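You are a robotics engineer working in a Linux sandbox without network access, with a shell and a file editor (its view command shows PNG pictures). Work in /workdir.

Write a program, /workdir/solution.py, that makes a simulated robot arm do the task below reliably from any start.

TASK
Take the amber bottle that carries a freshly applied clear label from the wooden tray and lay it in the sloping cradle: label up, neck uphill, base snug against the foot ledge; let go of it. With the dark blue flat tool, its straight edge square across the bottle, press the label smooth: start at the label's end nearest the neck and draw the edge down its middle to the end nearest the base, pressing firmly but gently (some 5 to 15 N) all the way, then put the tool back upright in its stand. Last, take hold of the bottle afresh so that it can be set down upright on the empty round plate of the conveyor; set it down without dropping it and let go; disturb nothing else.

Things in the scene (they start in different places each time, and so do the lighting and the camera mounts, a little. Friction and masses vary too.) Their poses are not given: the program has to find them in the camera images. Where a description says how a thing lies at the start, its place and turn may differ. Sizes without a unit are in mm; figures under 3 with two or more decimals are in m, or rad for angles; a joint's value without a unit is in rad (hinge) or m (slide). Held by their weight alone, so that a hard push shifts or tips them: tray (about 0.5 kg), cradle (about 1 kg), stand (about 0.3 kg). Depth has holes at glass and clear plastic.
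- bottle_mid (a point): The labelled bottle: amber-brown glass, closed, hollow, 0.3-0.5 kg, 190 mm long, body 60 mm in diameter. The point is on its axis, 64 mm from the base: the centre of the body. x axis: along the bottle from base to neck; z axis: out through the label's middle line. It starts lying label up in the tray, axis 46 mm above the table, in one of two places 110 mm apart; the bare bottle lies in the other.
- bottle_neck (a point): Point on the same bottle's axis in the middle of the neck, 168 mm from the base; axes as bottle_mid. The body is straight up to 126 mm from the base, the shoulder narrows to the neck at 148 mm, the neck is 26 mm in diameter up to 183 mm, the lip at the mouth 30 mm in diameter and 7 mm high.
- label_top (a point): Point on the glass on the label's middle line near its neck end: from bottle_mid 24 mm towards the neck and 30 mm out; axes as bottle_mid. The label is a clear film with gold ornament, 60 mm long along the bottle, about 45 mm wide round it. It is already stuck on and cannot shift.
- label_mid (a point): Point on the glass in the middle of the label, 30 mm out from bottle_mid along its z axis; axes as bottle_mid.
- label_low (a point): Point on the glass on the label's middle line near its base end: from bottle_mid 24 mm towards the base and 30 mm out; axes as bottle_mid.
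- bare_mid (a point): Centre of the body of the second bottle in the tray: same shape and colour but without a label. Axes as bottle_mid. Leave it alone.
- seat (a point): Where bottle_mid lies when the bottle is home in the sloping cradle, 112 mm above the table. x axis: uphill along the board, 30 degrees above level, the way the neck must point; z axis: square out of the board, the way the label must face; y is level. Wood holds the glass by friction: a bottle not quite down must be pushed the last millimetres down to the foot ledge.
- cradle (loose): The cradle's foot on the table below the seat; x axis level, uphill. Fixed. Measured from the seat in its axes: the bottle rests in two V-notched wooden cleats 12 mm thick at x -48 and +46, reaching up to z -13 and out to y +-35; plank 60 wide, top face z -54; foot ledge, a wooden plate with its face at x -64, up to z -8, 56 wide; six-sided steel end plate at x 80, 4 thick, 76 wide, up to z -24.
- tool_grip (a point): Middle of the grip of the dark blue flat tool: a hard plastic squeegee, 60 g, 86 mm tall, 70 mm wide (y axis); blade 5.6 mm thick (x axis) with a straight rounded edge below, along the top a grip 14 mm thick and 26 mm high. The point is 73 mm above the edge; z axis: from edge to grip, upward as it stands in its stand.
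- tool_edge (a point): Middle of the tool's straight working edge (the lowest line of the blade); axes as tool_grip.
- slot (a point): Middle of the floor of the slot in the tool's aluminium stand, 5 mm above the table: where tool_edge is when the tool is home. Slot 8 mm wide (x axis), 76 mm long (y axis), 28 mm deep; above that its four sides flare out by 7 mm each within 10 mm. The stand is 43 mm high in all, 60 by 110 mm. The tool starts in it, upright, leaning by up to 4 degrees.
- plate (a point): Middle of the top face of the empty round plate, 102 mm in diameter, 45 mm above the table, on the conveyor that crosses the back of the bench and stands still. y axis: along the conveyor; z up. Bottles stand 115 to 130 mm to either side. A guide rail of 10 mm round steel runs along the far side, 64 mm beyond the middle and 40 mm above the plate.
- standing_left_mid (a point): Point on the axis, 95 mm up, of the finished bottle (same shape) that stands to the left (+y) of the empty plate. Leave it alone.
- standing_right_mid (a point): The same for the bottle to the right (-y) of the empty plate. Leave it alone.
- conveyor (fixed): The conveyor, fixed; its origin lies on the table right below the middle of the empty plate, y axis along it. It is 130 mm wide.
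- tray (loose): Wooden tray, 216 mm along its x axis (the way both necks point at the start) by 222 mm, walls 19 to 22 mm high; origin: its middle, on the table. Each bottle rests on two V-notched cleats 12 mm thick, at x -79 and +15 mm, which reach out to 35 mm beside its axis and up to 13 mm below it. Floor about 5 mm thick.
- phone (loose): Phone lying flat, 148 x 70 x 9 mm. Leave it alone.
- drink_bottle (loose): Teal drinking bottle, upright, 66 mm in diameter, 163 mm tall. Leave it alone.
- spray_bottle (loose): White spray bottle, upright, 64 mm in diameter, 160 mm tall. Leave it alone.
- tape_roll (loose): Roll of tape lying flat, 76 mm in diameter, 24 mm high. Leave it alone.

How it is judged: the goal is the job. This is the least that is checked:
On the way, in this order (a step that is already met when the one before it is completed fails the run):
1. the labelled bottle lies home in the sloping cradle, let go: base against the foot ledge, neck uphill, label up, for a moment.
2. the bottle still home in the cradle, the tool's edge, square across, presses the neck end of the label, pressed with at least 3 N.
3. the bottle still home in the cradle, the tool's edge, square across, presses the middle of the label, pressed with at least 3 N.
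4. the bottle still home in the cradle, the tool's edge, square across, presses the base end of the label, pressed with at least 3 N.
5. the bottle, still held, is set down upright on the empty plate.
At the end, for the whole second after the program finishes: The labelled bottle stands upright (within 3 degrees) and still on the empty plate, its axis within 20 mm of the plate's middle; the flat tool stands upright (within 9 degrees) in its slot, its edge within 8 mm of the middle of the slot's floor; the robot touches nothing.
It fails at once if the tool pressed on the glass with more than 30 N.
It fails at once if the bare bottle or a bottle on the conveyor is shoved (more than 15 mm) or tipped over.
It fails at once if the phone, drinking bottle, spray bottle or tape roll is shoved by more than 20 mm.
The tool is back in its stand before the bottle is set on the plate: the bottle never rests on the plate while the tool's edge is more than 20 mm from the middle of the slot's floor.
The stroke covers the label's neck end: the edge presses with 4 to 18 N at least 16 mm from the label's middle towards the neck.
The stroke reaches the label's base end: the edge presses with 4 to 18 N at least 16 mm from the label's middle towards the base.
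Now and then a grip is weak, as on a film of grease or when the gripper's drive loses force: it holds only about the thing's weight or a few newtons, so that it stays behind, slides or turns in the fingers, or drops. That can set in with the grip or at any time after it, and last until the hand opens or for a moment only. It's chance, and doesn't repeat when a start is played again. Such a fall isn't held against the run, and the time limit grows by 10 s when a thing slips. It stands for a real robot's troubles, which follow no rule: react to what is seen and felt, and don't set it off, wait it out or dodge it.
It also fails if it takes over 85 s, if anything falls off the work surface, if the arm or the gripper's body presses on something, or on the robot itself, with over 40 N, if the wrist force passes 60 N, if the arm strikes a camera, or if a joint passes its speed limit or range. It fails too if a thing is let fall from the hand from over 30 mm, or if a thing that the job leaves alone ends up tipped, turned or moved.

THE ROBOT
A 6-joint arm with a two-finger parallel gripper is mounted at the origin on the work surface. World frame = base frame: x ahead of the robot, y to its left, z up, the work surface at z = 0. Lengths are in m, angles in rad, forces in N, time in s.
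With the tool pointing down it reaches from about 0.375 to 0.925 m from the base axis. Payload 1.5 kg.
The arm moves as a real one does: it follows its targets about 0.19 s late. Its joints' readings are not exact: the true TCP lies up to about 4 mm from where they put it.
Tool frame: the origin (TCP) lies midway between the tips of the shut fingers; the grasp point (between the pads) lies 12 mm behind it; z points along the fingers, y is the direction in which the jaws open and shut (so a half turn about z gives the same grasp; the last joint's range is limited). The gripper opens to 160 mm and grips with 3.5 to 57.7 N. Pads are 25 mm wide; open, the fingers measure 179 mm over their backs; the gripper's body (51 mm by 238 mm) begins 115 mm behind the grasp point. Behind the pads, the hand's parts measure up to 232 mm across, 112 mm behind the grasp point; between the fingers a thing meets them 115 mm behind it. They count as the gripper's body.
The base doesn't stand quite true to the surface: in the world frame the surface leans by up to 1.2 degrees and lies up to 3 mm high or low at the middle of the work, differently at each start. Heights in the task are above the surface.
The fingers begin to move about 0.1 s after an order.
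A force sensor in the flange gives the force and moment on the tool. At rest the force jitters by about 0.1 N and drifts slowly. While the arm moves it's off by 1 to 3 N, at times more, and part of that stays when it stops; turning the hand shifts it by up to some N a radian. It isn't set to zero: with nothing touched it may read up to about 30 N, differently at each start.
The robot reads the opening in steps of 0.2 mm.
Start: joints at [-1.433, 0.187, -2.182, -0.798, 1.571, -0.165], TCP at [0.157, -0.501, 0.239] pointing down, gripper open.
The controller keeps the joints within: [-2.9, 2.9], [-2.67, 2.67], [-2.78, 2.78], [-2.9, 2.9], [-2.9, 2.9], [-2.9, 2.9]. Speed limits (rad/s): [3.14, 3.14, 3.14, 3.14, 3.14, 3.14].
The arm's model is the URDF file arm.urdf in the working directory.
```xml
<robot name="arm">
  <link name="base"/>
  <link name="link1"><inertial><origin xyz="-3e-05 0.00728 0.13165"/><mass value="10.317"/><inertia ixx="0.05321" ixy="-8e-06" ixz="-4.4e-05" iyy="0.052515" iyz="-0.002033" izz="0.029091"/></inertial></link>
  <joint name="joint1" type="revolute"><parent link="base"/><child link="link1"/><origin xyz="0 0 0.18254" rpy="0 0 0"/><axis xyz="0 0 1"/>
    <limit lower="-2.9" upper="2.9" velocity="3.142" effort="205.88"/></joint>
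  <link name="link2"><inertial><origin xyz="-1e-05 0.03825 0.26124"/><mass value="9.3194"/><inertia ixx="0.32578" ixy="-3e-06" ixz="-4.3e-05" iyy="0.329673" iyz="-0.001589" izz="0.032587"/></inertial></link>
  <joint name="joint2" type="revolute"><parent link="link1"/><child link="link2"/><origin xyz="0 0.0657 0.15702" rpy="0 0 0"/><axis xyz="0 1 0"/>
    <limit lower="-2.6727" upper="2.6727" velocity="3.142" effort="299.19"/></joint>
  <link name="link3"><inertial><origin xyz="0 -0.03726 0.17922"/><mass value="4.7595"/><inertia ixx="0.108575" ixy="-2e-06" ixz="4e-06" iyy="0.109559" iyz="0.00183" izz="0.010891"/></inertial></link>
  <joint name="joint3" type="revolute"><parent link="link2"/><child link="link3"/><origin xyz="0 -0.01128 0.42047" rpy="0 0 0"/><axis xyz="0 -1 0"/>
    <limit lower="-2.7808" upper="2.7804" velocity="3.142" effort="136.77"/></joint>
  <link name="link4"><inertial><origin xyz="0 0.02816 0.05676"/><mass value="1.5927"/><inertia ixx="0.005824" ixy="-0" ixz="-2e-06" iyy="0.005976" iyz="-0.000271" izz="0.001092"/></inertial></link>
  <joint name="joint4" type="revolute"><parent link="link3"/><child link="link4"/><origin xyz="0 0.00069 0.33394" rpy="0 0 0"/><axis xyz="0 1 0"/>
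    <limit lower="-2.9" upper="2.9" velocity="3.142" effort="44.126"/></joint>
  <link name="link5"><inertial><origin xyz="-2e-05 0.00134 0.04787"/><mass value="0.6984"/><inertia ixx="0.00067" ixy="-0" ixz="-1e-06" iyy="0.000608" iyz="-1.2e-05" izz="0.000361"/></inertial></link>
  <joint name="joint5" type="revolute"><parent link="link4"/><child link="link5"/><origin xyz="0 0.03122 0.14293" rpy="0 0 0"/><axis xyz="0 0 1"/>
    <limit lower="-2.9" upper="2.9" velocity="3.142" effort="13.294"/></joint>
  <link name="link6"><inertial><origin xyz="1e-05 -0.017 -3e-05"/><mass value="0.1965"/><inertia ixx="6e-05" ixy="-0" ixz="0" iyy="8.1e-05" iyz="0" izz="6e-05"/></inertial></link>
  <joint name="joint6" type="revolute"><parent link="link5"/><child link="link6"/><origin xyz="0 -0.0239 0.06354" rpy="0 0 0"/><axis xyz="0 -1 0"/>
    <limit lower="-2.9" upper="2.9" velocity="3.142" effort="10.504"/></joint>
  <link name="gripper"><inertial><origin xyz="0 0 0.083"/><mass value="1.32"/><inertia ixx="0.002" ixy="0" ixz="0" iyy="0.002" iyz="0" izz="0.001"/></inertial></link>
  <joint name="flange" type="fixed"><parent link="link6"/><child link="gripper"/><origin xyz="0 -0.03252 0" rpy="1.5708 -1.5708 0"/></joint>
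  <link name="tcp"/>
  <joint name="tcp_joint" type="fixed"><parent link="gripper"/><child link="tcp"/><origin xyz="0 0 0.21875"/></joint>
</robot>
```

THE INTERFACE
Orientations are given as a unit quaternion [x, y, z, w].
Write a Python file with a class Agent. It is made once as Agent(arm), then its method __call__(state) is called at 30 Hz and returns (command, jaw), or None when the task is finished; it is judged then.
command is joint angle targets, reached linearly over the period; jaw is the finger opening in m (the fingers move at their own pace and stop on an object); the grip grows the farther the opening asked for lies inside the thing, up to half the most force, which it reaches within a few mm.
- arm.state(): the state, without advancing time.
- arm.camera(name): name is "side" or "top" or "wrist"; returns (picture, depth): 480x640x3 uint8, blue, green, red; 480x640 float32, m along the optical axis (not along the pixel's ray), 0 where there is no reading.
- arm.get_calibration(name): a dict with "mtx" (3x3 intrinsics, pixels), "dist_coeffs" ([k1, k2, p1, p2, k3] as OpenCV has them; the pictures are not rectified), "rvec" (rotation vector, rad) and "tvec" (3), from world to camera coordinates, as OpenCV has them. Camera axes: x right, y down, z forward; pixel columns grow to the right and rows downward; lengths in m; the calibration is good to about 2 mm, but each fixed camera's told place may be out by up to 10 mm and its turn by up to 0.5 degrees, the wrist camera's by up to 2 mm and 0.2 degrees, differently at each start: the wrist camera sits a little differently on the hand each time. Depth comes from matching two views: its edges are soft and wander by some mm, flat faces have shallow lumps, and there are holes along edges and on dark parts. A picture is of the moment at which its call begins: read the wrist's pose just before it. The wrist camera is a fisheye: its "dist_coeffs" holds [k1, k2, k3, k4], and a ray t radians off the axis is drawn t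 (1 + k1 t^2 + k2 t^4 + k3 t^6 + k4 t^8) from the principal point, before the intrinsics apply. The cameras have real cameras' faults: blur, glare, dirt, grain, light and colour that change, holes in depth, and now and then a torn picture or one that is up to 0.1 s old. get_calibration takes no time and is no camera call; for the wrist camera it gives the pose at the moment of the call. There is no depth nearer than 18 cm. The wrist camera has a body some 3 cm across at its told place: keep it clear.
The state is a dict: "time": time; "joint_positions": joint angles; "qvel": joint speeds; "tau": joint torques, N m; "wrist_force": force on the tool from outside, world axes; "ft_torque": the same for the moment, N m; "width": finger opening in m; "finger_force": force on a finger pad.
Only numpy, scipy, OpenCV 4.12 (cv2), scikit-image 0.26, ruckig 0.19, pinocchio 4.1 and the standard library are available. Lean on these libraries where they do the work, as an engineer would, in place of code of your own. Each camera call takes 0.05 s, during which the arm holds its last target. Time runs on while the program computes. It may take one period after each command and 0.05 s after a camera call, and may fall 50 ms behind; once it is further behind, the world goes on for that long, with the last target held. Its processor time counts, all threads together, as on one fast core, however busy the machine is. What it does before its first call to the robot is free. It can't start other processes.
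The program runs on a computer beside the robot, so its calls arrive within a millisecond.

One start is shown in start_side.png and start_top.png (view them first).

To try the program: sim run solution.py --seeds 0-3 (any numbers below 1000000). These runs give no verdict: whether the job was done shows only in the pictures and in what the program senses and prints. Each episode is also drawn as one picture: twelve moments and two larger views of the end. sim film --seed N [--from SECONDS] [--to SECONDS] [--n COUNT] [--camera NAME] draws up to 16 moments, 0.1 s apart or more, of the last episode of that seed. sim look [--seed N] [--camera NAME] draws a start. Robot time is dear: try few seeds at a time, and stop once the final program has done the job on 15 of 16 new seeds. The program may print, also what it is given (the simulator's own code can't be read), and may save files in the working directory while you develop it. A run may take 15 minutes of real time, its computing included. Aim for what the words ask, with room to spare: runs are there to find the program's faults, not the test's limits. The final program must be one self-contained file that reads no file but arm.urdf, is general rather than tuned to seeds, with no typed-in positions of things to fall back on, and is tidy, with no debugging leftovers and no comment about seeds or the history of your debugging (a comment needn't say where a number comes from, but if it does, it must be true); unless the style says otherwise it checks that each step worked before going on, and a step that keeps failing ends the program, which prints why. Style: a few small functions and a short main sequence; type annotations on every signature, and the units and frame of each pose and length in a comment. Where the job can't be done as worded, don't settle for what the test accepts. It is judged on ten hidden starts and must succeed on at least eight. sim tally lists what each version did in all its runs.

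View /workdir/start_side.png

View /workdir/start_top.png

```bash
cd /workdir; ls -la; sim --help; sim run --help; sim film --help; sim look --help; nproc; python3 -V; python3 -c "import matplotlib"
```

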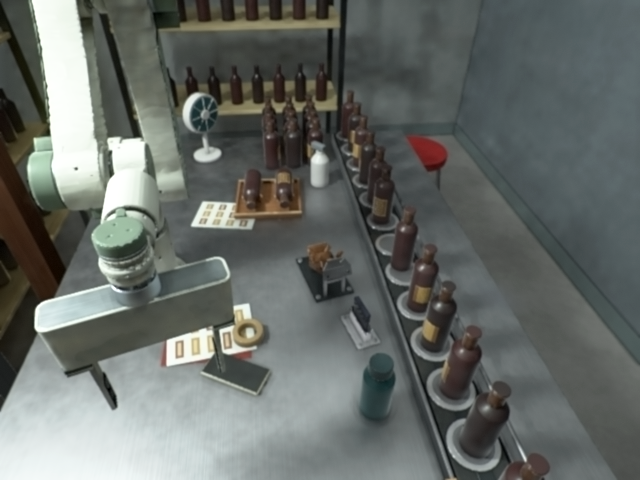

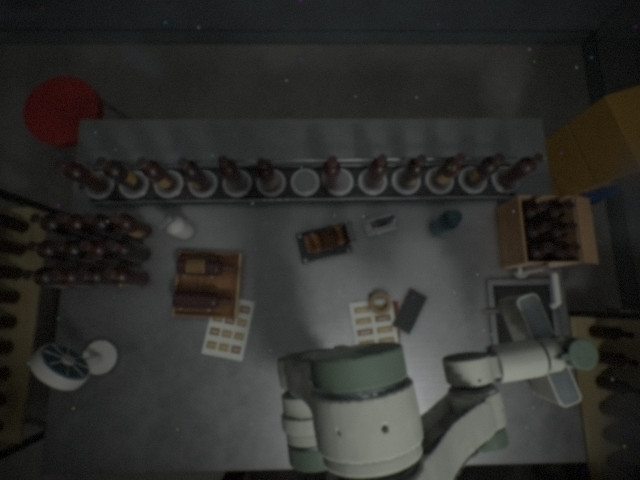

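```text
total 724
drwxr-xr-x  3 agent agent   4096 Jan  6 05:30 .
drwxr-xr-x 23 root  root    4096 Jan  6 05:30 ..
-rw-r--r--  1 agent agent   3054 Jan  1  1970 arm.urdf
drwxr-xr-x  2 agent agent   4096 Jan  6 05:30 pics
-rw-r--r--  1 agent agent 353541 Jan  1  1970 start_side.png
-rw-r--r--  1 agent agent 364772 Jan  1  1970 start_top.png
usage: sim [-h] {run,look,film,tally} ...

positional arguments:
  {run,look,film,tally}

options:
  -h, --help            show this help message and exit
usage: sim run [-h] [--seeds SEEDS] [--film] program

positional arguments:
  program

options:
  -h, --help     show this help message and exit
  --seeds SEEDS
  --film
usage: sim film [-h] [--seed SEED] [--from START] [--to STOP] [--n N]
                [--camera CAMERA]

options:
  -h, --help       show this help message and exit
  --seed SEED
  --from START
  --to STOP
  --n N
  --camera CAMERA
usage: sim look [-h] [--seed SEED] [--camera CAMERA]

options:
  -h, --help       show this help message and exit
  --seed SEED
  --camera CAMERA
4
Python 3.13.15
Traceback (most recent call last):
  File "<string>", line 1, in <module>
    import matplotlib
ModuleNotFoundError: No module named 'matplotlib'
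```

```bash
cd /workdir; for s in 2 3 4 5 6 7; do sim look --seed $s --camera top; done; ls pics
```

```text
picture: /workdir/pics/look_1.png
picture: /workdir/pics/look_2.png
picture: /workdir/pics/look_3.png
picture: /workdir/pics/look_4.png
picture: /workdir/pics/look_5.png
picture: /workdir/pics/look_6.png
look_1.png
look_2.png
look_3.png
look_4.png
look_5.png
look_6.png
```

View /workdir/dev/m.png

View /workdir/dev/m2.png

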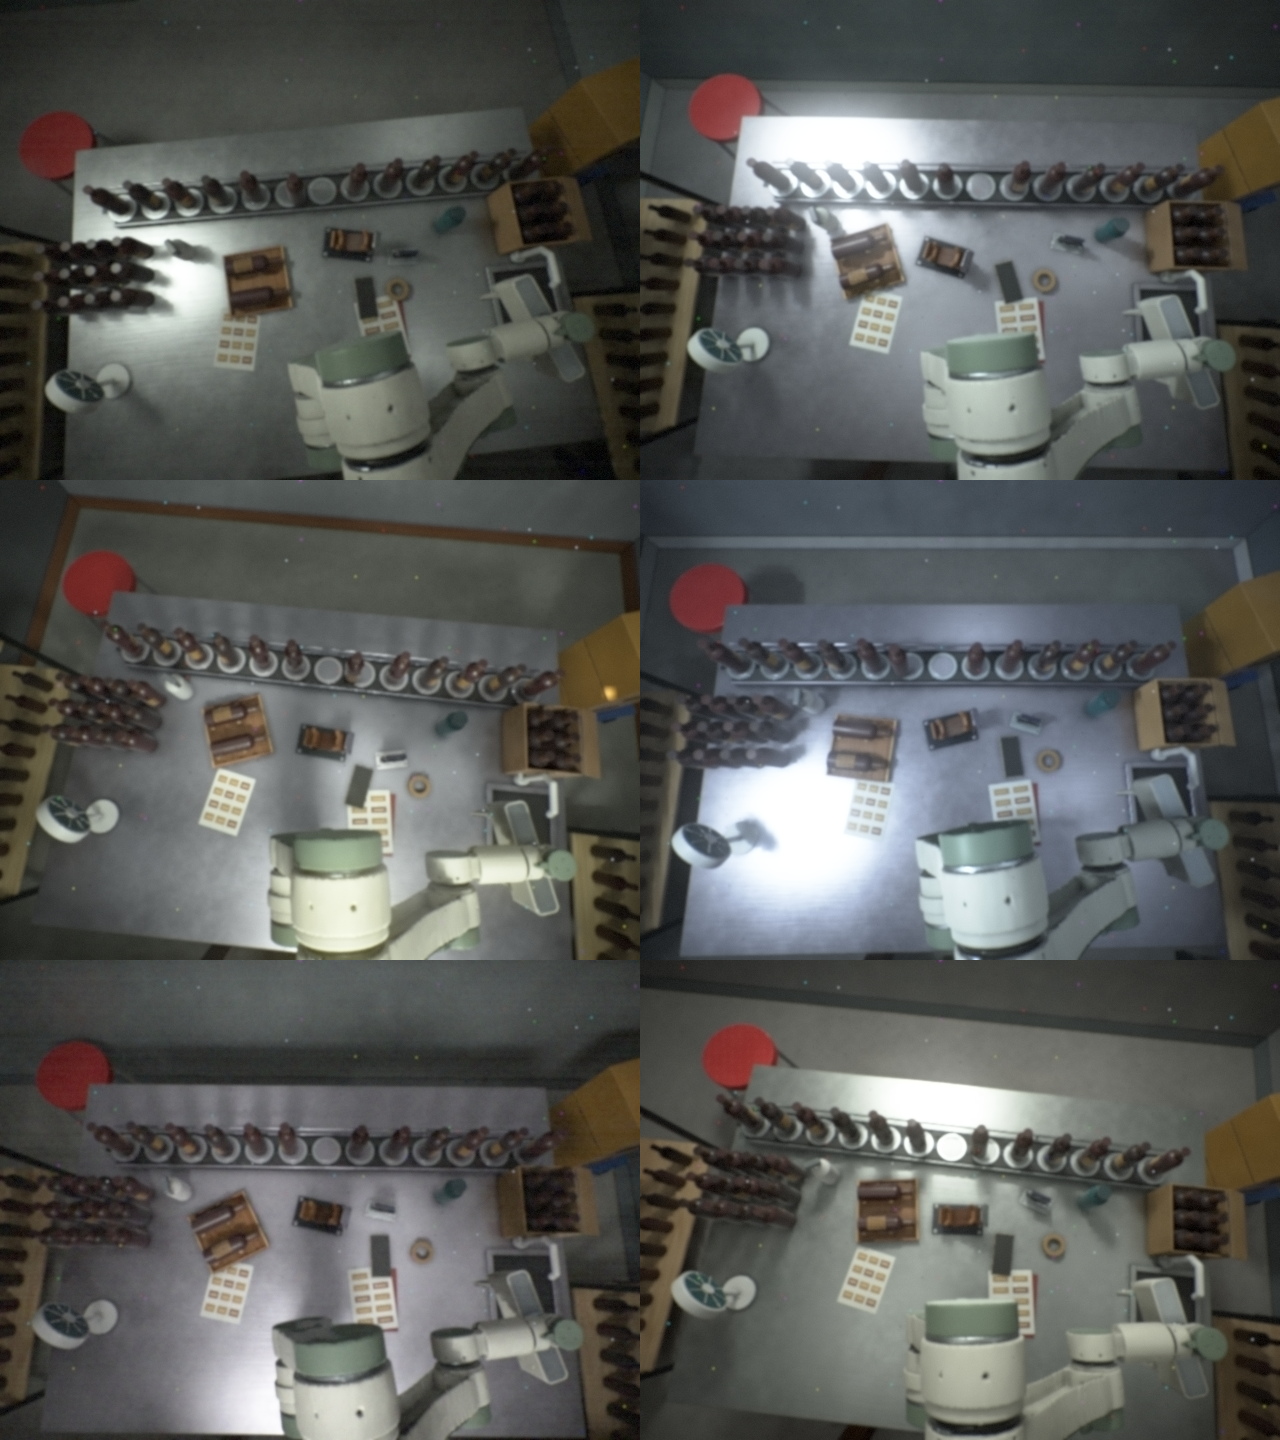

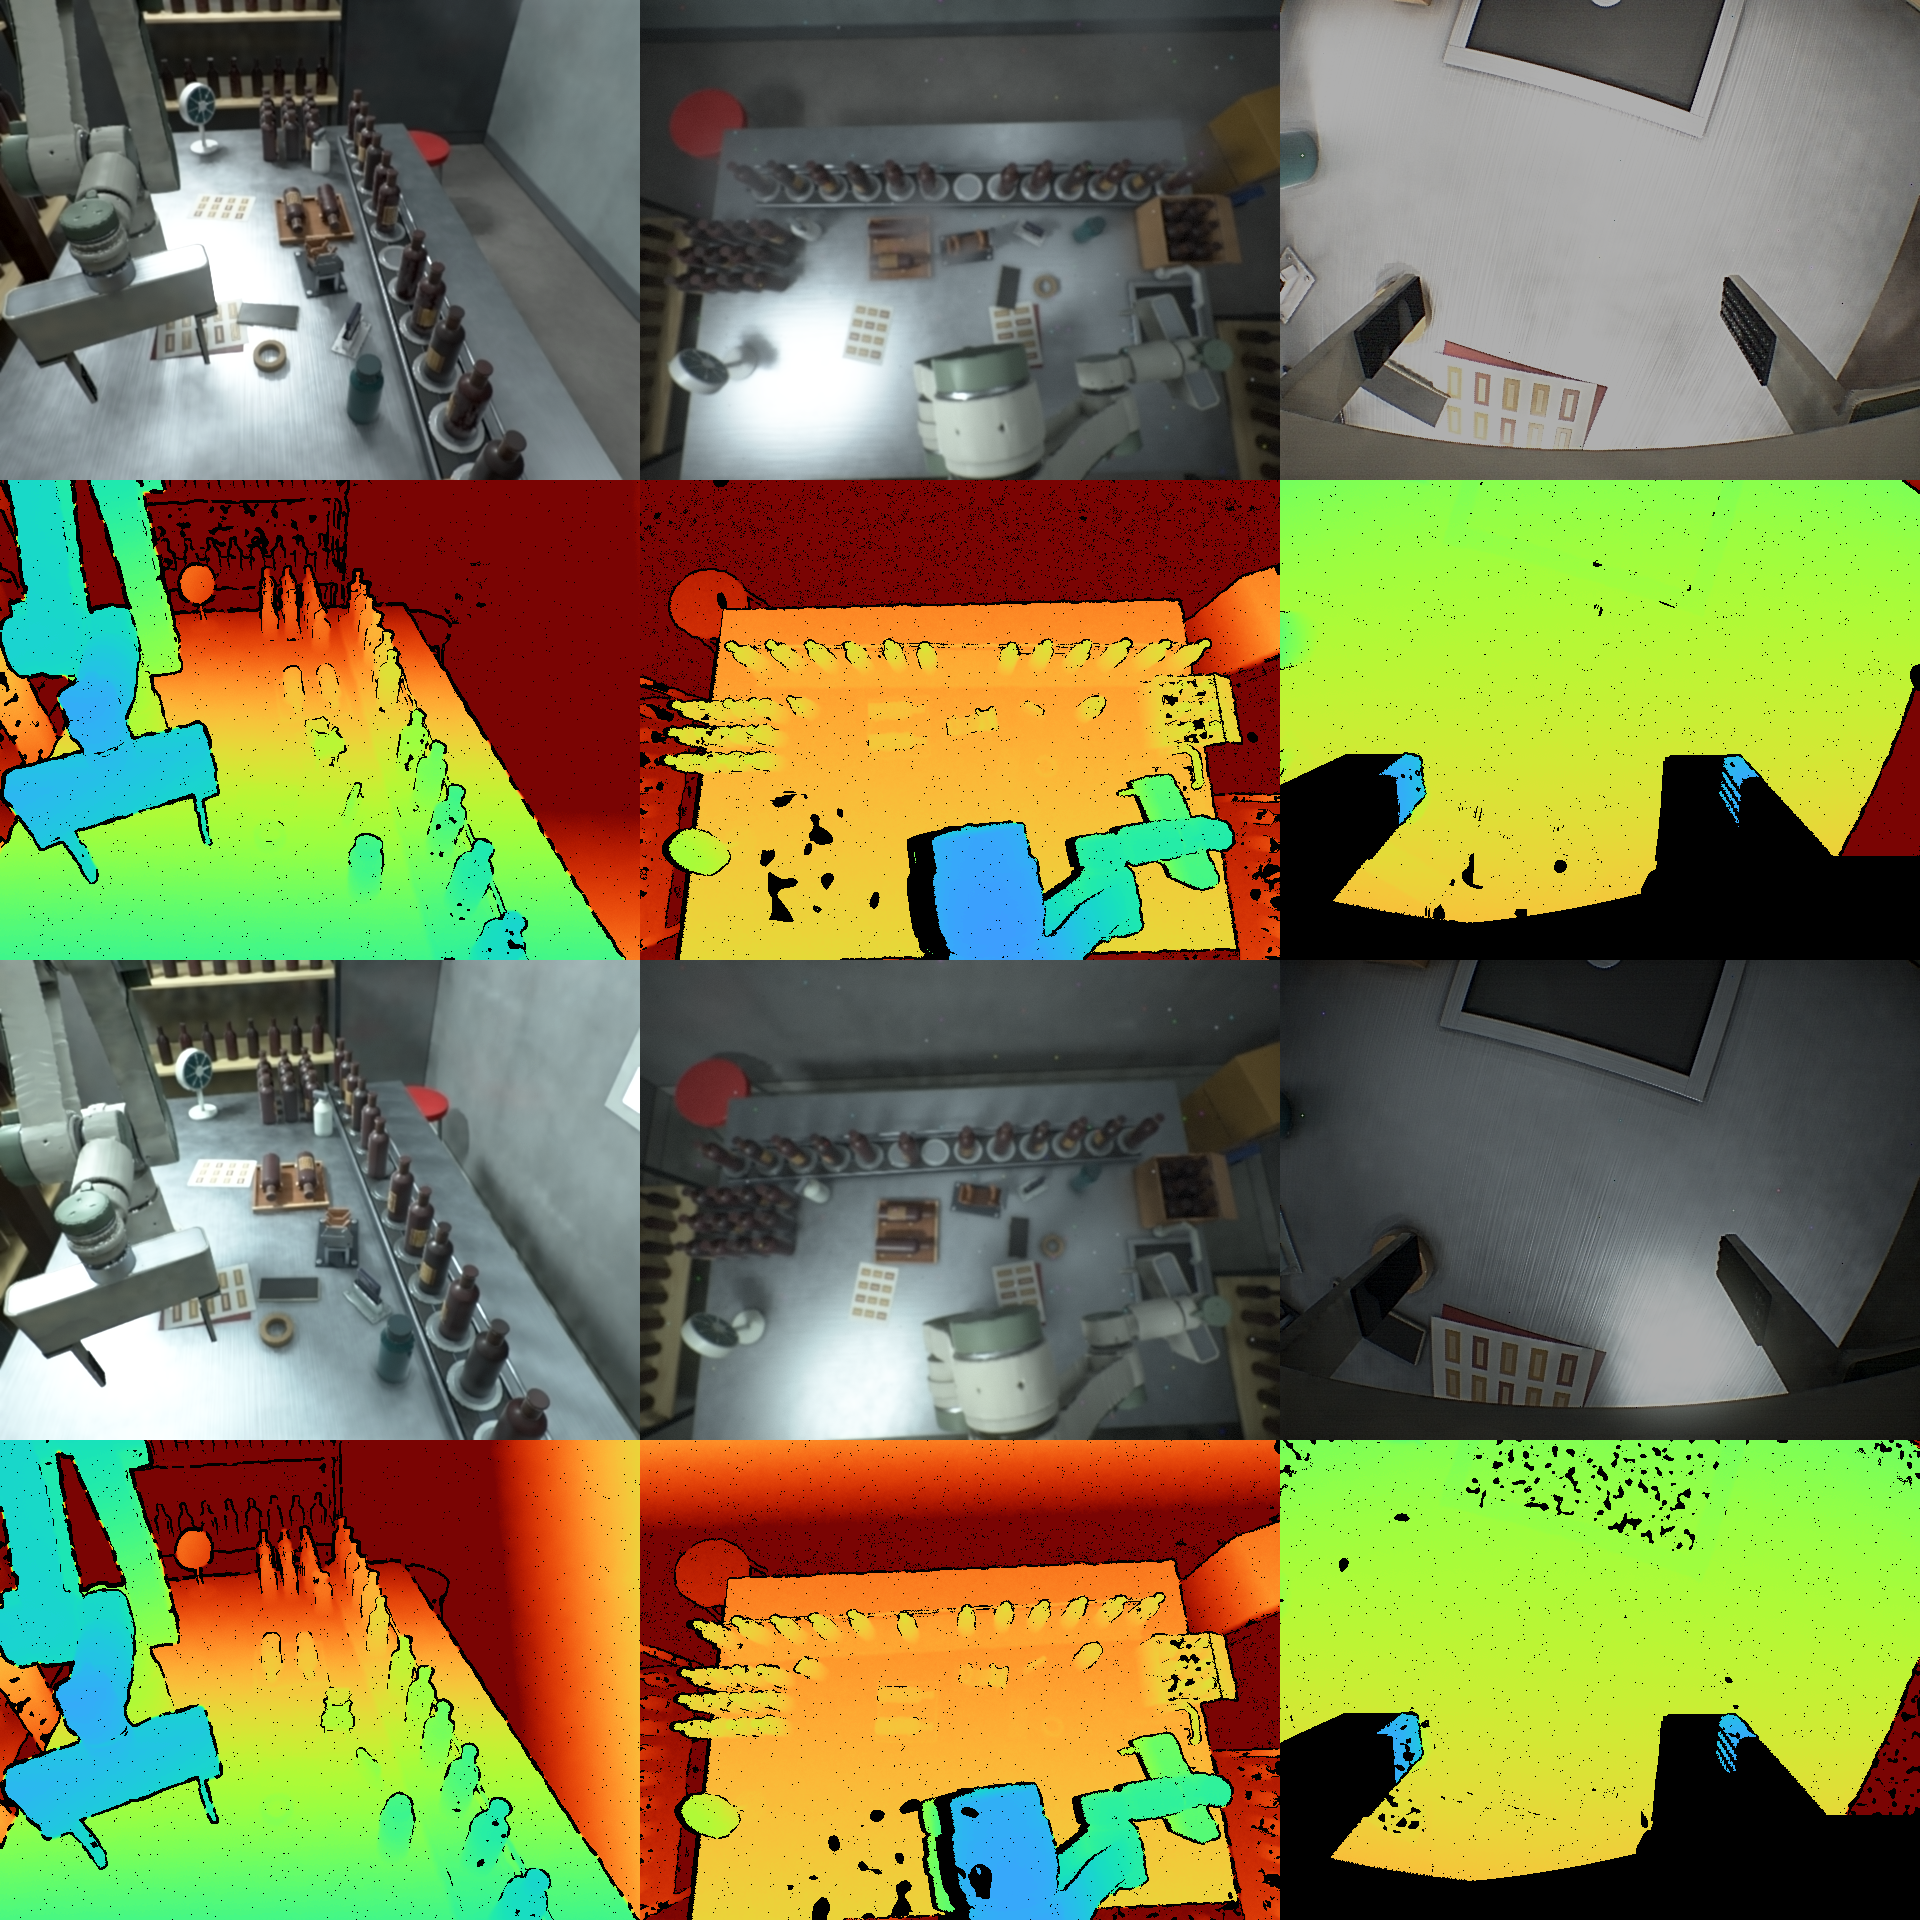

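```bash
cd /workdir; cat > dev/lib.py <<'E'
import numpy as np, cv2, pickle, glob, pinocchio as pin
np.set_printoptions(precision=4,suppress=True,linewidth=150)
M=pin.buildModelFromUrdf('/workdir/arm.urdf'); D=M.createData(); F=M.getFrameId('tcp')
def fk(q):
    pin.framesForwardKinematics(M,D,np.array(q)); return D.oMf[F].homogeneous.copy()
def campose(c):
    T=np.eye(4); T[:3,:3]=cv2.Rodrigues(np.array(c['rvec']))[0]; T[:3,3]=c['tvec']; return np.linalg.inv(T)
def rays(c):
    u=np.stack(np.meshgrid(np.arange(640.),np.arange(480.)),-1).reshape(-1,1,2)
    f=cv2.fisheye.undistortPoints if len(c['dist_coeffs'])==4 else cv2.undistortPoints
    r=f(u,c['mtx'],c['dist_coeffs']).reshape(480,640,2)
    return np.dstack([r,np.ones((480,640))])
def cloud(im,de,c):
    T=campose(c); P=(rays(c)*de[...,None])@T[:3,:3].T+T[:3,3]
    return P[de>0],im[de>0]
def hmap(P,C,x0,x1,y0,y1,res,zm=.2):
    i=((x1-P[:,0])/res).astype(int); j=((y1-P[:,1])/res).astype(int)
    H,W=int((x1-x0)/res),int((y1-y0)/res)
    ok=(i>=0)&(i<H)&(j>=0)&(j<W)&(P[:,2]<.3)
    o=np.argsort(P[ok,2]); i,j,z,c=i[ok][o],j[ok][o],P[ok,2][o],C[ok][o]
    h=np.zeros((H,W,3),'u1'); col=h.copy()
    h[i,j]=cv2.applyColorMap(np.clip((z+.01)/zm*255,0,255).astype('u1')[:,None],cv2.COLORMAP_TURBO)[:,0]; col[i,j]=c
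    return h,col
E
python3 -c "
import sys; sys.path.insert(0,'dev')
from lib import *
rows=[]
for f in sorted(glob.glob('data/s*.pkl')):
    d=pickle.load(open(f,'rb'))
    T=fk(d['state']['joint_positions']); print(T); print(np.linalg.inv(T)@campose(d['wrist'][2]))
    for n in ('top','side'):
        print(n,campose(d[n][2])[:3,3])
        P,C=cloud(*d[n]); h,c=hmap(P,C,.2,1.0,-.6,.7,.005)
        rows.append(cv2.resize(np.hstack([h,c]),None,fx=3,fy=3,interpolation=0))
cv2.imwrite('dev/m.png',np.vstack(rows))
"
```

View /workdir/dev/m.png

```text
[[ 0.2982 -0.9545 -0.0018  0.1558]
 [-0.9544 -0.2982  0.014  -0.4953]
 [-0.0139 -0.0024 -0.9999  0.2337]
 [ 0.      0.      0.      1.    ]]
[[-0.0009 -0.9648 -0.2629  0.0837]
 [ 1.     -0.001   0.0003  0.0169]
 [-0.0005 -0.2629  0.9648 -0.1981]
 [ 0.      0.      0.      1.    ]]
top [ 0.2479 -0.041   1.2291]
side [ 0.3643 -0.9199  0.8227]
[[ 0.298  -0.9546 -0.0016  0.1561]
 [-0.9545 -0.298   0.0112 -0.499 ]
 [-0.0112 -0.0018 -0.9999  0.2345]
 [ 0.      0.      0.      1.    ]]
[[-0.0008 -0.9649 -0.2628  0.0837]
 [ 1.     -0.001   0.0003  0.0169]
 [-0.0006 -0.2628  0.9649 -0.1982]
 [ 0.      0.      0.      1.    ]]
top [ 0.2456 -0.0139  1.2481]
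side [ 0.3778 -0.8958  0.8472]
```

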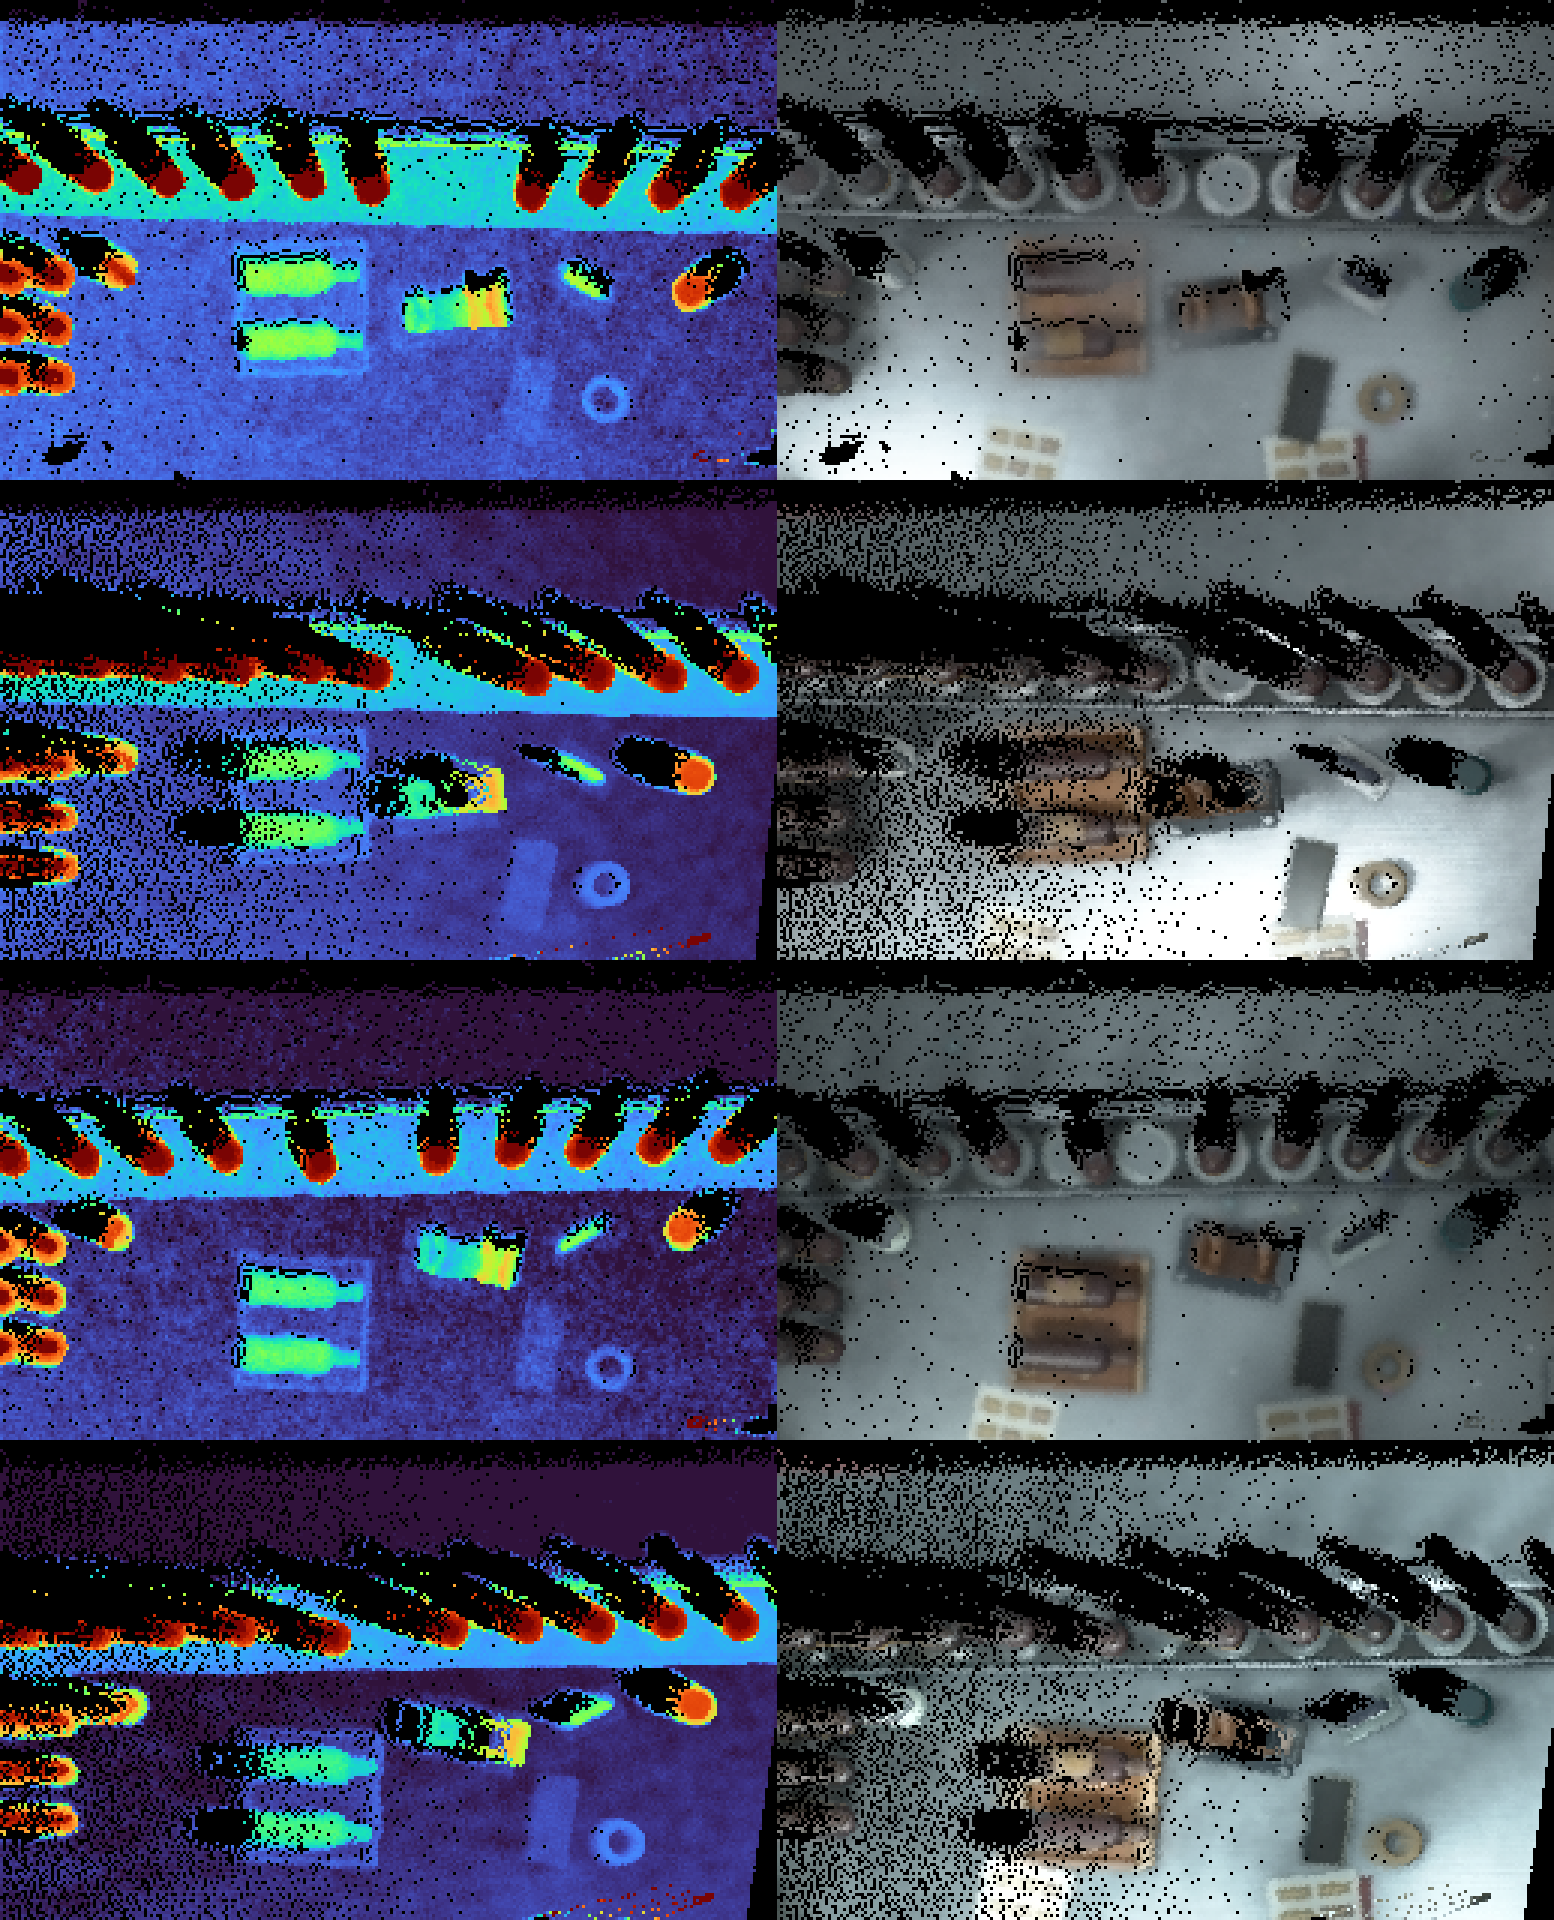

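```bash
cd /workdir; rm data/*; cat > dev/cap1.py <<'E'
import numpy as np, pickle, time, os, pinocchio as pin
from scipy.spatial.transform import Rotation as Ro
M=pin.buildModelFromUrdf('arm.urdf'); D=M.createData(); F=M.getFrameId('tcp')
def fk(q):
    pin.framesForwardKinematics(M,D,np.array(q)); return D.oMf[F].homogeneous.copy()
def ik(T,q):
    q=q.copy()
    for _ in range(60):
        C=fk(q); e=np.r_[T[:3,3]-C[:3,3],pin.log3(T[:3,:3]@C[:3,:3].T)]
        if np.linalg.norm(e)<1e-6: break
        J=pin.computeFrameJacobian(M,D,q,F,pin.LOCAL_WORLD_ALIGNED); d=np.linalg.solve(J,e); q+=d/max(1,abs(d).max()/.3)
    return q
def down(p,yaw):
    T=np.eye(4); T[:3,:3]=Ro.from_euler('ZX',[yaw,np.pi]).as_matrix(); T[:3,3]=p; return T
class Agent:
    def __init__(s, arm):
        s.arm=arm; s.g=s.run(); s.log=[]; s.d={}
    def __call__(s, st):
        s.st=st
        r=next(s.g,None)
        if r: s.log.append((st,r[0].copy()))
        return r
    def shot(s,n):
        st=s.arm.state(); c=s.arm.get_calibration(n); im,de=s.arm.camera(n); return (im,de,c,st)
    def go(s,T,t):
        q=ik(T,s.q); n=int(t*30)
        for i in range(1,n+1):
            u=i/n; yield s.q+(q-s.q)*u**3*(10-15*u+6*u*u),.16
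        s.q=q
        for i in range(15): yield q,.16
    def run(s):
        s.q=s.st['joint_positions'].copy()
        s.d['top']=[s.shot('top') for _ in range(3)]; s.d['side']=[s.shot('side')]
        for k,p,t in (('stand',(.5,-.25,.27),1.6),('plate',(.62,-.03,.30),1.2),('cradle',(.48,-.03,.22),1.2),('tray',(.48,.25,.2),1.2)):
            yield from s.go(down(p,-np.pi/2),t)
            s.d[k]=[s.shot('wrist') for _ in range(2)]
        s.d['log']=s.log
        pickle.dump(s.d,open(f'/workdir/data/s{int(time.time()*1000)}.pkl','wb'))
E
for s in 0 3 4 7; do sim run dev/cap1.py --seeds $s; mv data/s*.pkl data/a$s.pkl; done
python3 -c "
import sys; sys.path.insert(0,'dev')
from lib import *
rows=[]
for f in sorted(glob.glob('data/a*.pkl')):
    d=pickle.load(open(f,'rb'))
    rows.append(np.hstack([d[n][0][0] for n in ('plate','cradle','tray')]))
cv2.imwrite('dev/m.png',np.vstack(rows))
for st,q in d['log'][::4]: print(round(st['time'],2),(fk(q)[:3,3]-fk(st['joint_positions'])[:3,3])*1e3,st['wrist_force'],st['ft_torque'])
"
```

View /workdir/dev/m.png

```text
seed 0: ran (9.1 s)
  peaks (forces smoothed over 0.04 s; joint_speed as a share of its limit): {'wrist_N': 1.64, 'joint_speed': 0.4}
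seed 0 drawn, picture: /workdir/pics/film_3_0.png
1 run
seed 3: ran (9.1 s)
  peaks (forces smoothed over 0.04 s; joint_speed as a share of its limit): {'wrist_N': 1.65, 'joint_speed': 0.4}
seed 3 drawn, picture: /workdir/pics/film_4_3.png
1 run
seed 4: ran (9.1 s)
  peaks (forces smoothed over 0.04 s; joint_speed as a share of its limit): {'wrist_N': 1.7, 'joint_speed': 0.4}
seed 4 drawn, picture: /workdir/pics/film_5_4.png
1 run
seed 7: ran (9.1 s)
  peaks (forces smoothed over 0.04 s; joint_speed as a share of its limit): {'wrist_N': 1.67, 'joint_speed': 0.4}
seed 7 drawn, picture: /workdir/pics/film_6_7.png
1 run
0.0 [0.0358 0.0074 0.003 ] [  3.7864 -12.6132   1.379 ] [-0.2935 -0.1059 -0.1227]
0.33 [3.9746 0.5789 0.4516] [  3.7188 -12.7718   1.5762] [-0.3172 -0.1002 -0.0972]
0.47 [18.8027  2.6858  2.7814] [  2.7361 -12.7582   1.1399] [-0.3074 -0.0481 -0.126 ]
0.6 [40.7838  9.2241  4.8158] [  1.7788 -12.8679   0.2037] [-0.3062  0.009  -0.1199]
0.73 [63.7589 21.0056  6.1222] [  1.0109 -12.9249   1.1933] [-0.3416  0.0185 -0.112 ]
0.87 [81.4871 36.1876  8.0351] [  1.5719 -13.6739   0.23  ] [-0.3693 -0.0106 -0.105 ]
1.0 [88.8749 52.689   9.2931] [  2.889  -14.3684   1.2374] [-0.3732 -0.0779 -0.0971]
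1.13 [84.471  65.2402  9.6256] [  4.1563 -13.435    1.0932] [-0.3677 -0.1063 -0.1071]
1.27 [70.5517 68.694   9.0202] [  5.1335 -13.2659   1.3753] [-0.3307 -0.157  -0.0931]
1.4 [51.6941 60.7478  7.5496] [  4.8439 -13.1244   0.3895] [-0.2658 -0.1926 -0.0877]
1.53 [32.477  43.312   5.4762] [  4.8169 -13.7695   2.5746] [-0.2193 -0.2009 -0.089 ]
1.67 [16.3159 22.3538  3.3149] [  3.6604 -12.8634   2.1471] [-0.2031 -0.1896 -0.0859]
1.8 [5.8709 6.3412 1.7652] [  4.288  -13.2518   1.7787] [-0.1991 -0.1619 -0.0799]
1.93 [1.9277 1.1735 0.842 ] [  4.3548 -12.2206   0.7686] [-0.2555 -0.129  -0.0696]
2.07 [0.9903 0.6811 0.4545] [  3.9191 -13.1299   1.2543] [-0.2832 -0.1005 -0.0747]
2.2 [0.6445 0.5782 0.2837] [  3.8125 -13.1765   1.0057] [-0.29   -0.09   -0.0741]
2.43 [0.4912 0.4939 0.1559] [  3.837  -12.9158   0.8339] [-0.2828 -0.109  -0.0732]
2.57 [5.6958 6.3527 1.1067] [  3.3663 -13.2362   1.0279] [-0.3019 -0.0834 -0.0746]
2.7 [18.5645 21.8488  3.6409] [  3.7363 -13.8456   1.8531] [-0.3583 -0.0496 -0.0684]
2.83 [32.1517 42.4553  6.593 ] [  2.7072 -14.47     1.1263] [-0.3805 -0.0367 -0.0775]
2.97 [39.4178 61.4806  8.8727] [  2.8348 -15.0944   0.7638] [-0.3768 -0.0457 -0.0822]
3.1 [37.544  71.8052  9.8013] [  4.0322 -14.8416  -0.0957] [-0.3463 -0.1027 -0.0873]
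3.23 [28.4712 67.8828  8.8819] [  4.4891 -14.0495   1.0971] [-0.2807 -0.1556 -0.0658]
3.37 [17.1589 49.7205  6.5434] [  4.4961 -13.2142   2.3996] [-0.2387 -0.156  -0.079 ]
3.5 [ 7.5273 24.6569  3.611 ] [  4.2449 -12.0328   1.6083] [-0.187  -0.1637 -0.0805]
3.63 [2.1512 6.7037 1.5794] [  4.0954 -11.5154   0.6148] [-0.1604 -0.1306 -0.0837]
3.77 [0.7779 1.8763 0.7842] [  3.909  -13.26     0.8105] [-0.2667 -0.0885 -0.0809]
3.9 [0.4123 1.3051 0.3394] [  3.7436 -13.5625   1.0019] [-0.275  -0.0988 -0.0785]
4.03 [0.2379 0.9705 0.1296] [  4.0172 -13.5445   0.9471] [-0.2748 -0.1006 -0.0728]
4.27 [-0.5553  0.2936 -0.4753] [  3.6715 -13.6141   0.9977] [-0.2845 -0.0995 -0.0809]
4.4 [-6.5316 -0.3801 -4.7374] [  3.9869 -13.7093   0.9432] [-0.2899 -0.1042 -0.08  ]
4.53 [-18.5325  -1.8596 -12.3975] [  4.3466 -12.8512   1.8609] [-0.2643 -0.1656 -0.0723]
4.67 [-31.5584  -2.3322 -20.2955] [  4.5258 -13.4676   1.4155] [-0.2769 -0.1755 -0.07  ]
4.8 [-42.1815  -1.5009 -25.3017] [  4.093  -13.0241   2.8442] [-0.2939 -0.1596 -0.0698]
4.93 [-45.6326  -0.118  -25.0845] [  3.2859 -14.1159   1.4595] [-0.2996 -0.1316 -0.0736]
5.07 [-40.1055   0.8665 -20.3918] [  3.2484 -12.7809   0.9757] [-0.2891 -0.0931 -0.0726]
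5.2 [-27.1322   0.8404 -13.1894] [  3.4233 -13.5141   1.0434] [-0.2876 -0.0562 -0.0632]
5.33 [-12.2177   0.0812  -6.1382] [  2.9625 -13.4888   0.8824] [-0.2949 -0.0431 -0.075 ]
5.47 [-3.7148 -0.3154 -2.3602] [  3.9816 -12.6739   1.0694] [-0.2602 -0.0555 -0.0664]
5.6 [-1.8292 -0.0136 -1.3491] [  3.8547 -12.7864   1.0848] [-0.2754 -0.0914 -0.0712]
5.73 [-0.9398  0.0498 -0.6354] [  4.0917 -13.1723   1.7498] [-0.2913 -0.0997 -0.0697]
5.87 [-0.4615  0.0519 -0.2584] [  4.513  -12.9105   1.4964] [-0.2745 -0.121  -0.0624]
6.1 [ 0.7296  2.9895 -0.2492] [  4.0054 -13.1684   1.7104] [-0.2972 -0.1125 -0.065 ]
6.23 [ 5.2692 19.2477 -1.2353] [  3.679  -13.9819   1.7941] [-0.381  -0.1097 -0.0617]
6.37 [10.568  45.0506 -2.6765] [  3.3401 -14.5016   1.4527] [-0.4203 -0.0583 -0.0793]
6.5 [10.0688 71.5812 -4.7153] [  3.5935 -14.5557   2.139 ] [-0.4076 -0.1035 -0.0686]
6.63 [ 3.1483 88.9994 -6.1982] [  5.5962 -14.7566   2.866 ] [-0.3844 -0.1431 -0.076 ]
6.77 [-6.631  89.749  -6.6152] [  4.4602 -14.219    1.6015] [-0.3023 -0.1434 -0.0751]
6.9 [-12.199   72.6867  -5.4827] [  4.2874 -12.5277   1.1722] [-0.2113 -0.1398 -0.0719]
7.03 [-10.1154  44.2884  -3.082 ] [  2.8438 -10.8689   1.5223] [-0.1474 -0.0922 -0.0795]
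7.17 [-4.0018 17.0265 -0.5915] [  3.5699 -11.8181   1.0912] [-0.1464 -0.0753 -0.0724]
7.3 [-0.6204  4.3099  0.4009] [  4.1752 -12.4679   1.686 ] [-0.206  -0.0809 -0.0786]
7.43 [-0.3807  1.6624  0.0596] [  4.0764 -13.0941   1.863 ] [-0.2682 -0.0939 -0.065 ]
7.57 [-0.4136  1.1223 -0.0964] [  3.9088 -13.4049   1.6871] [-0.2825 -0.1042 -0.0841]
```

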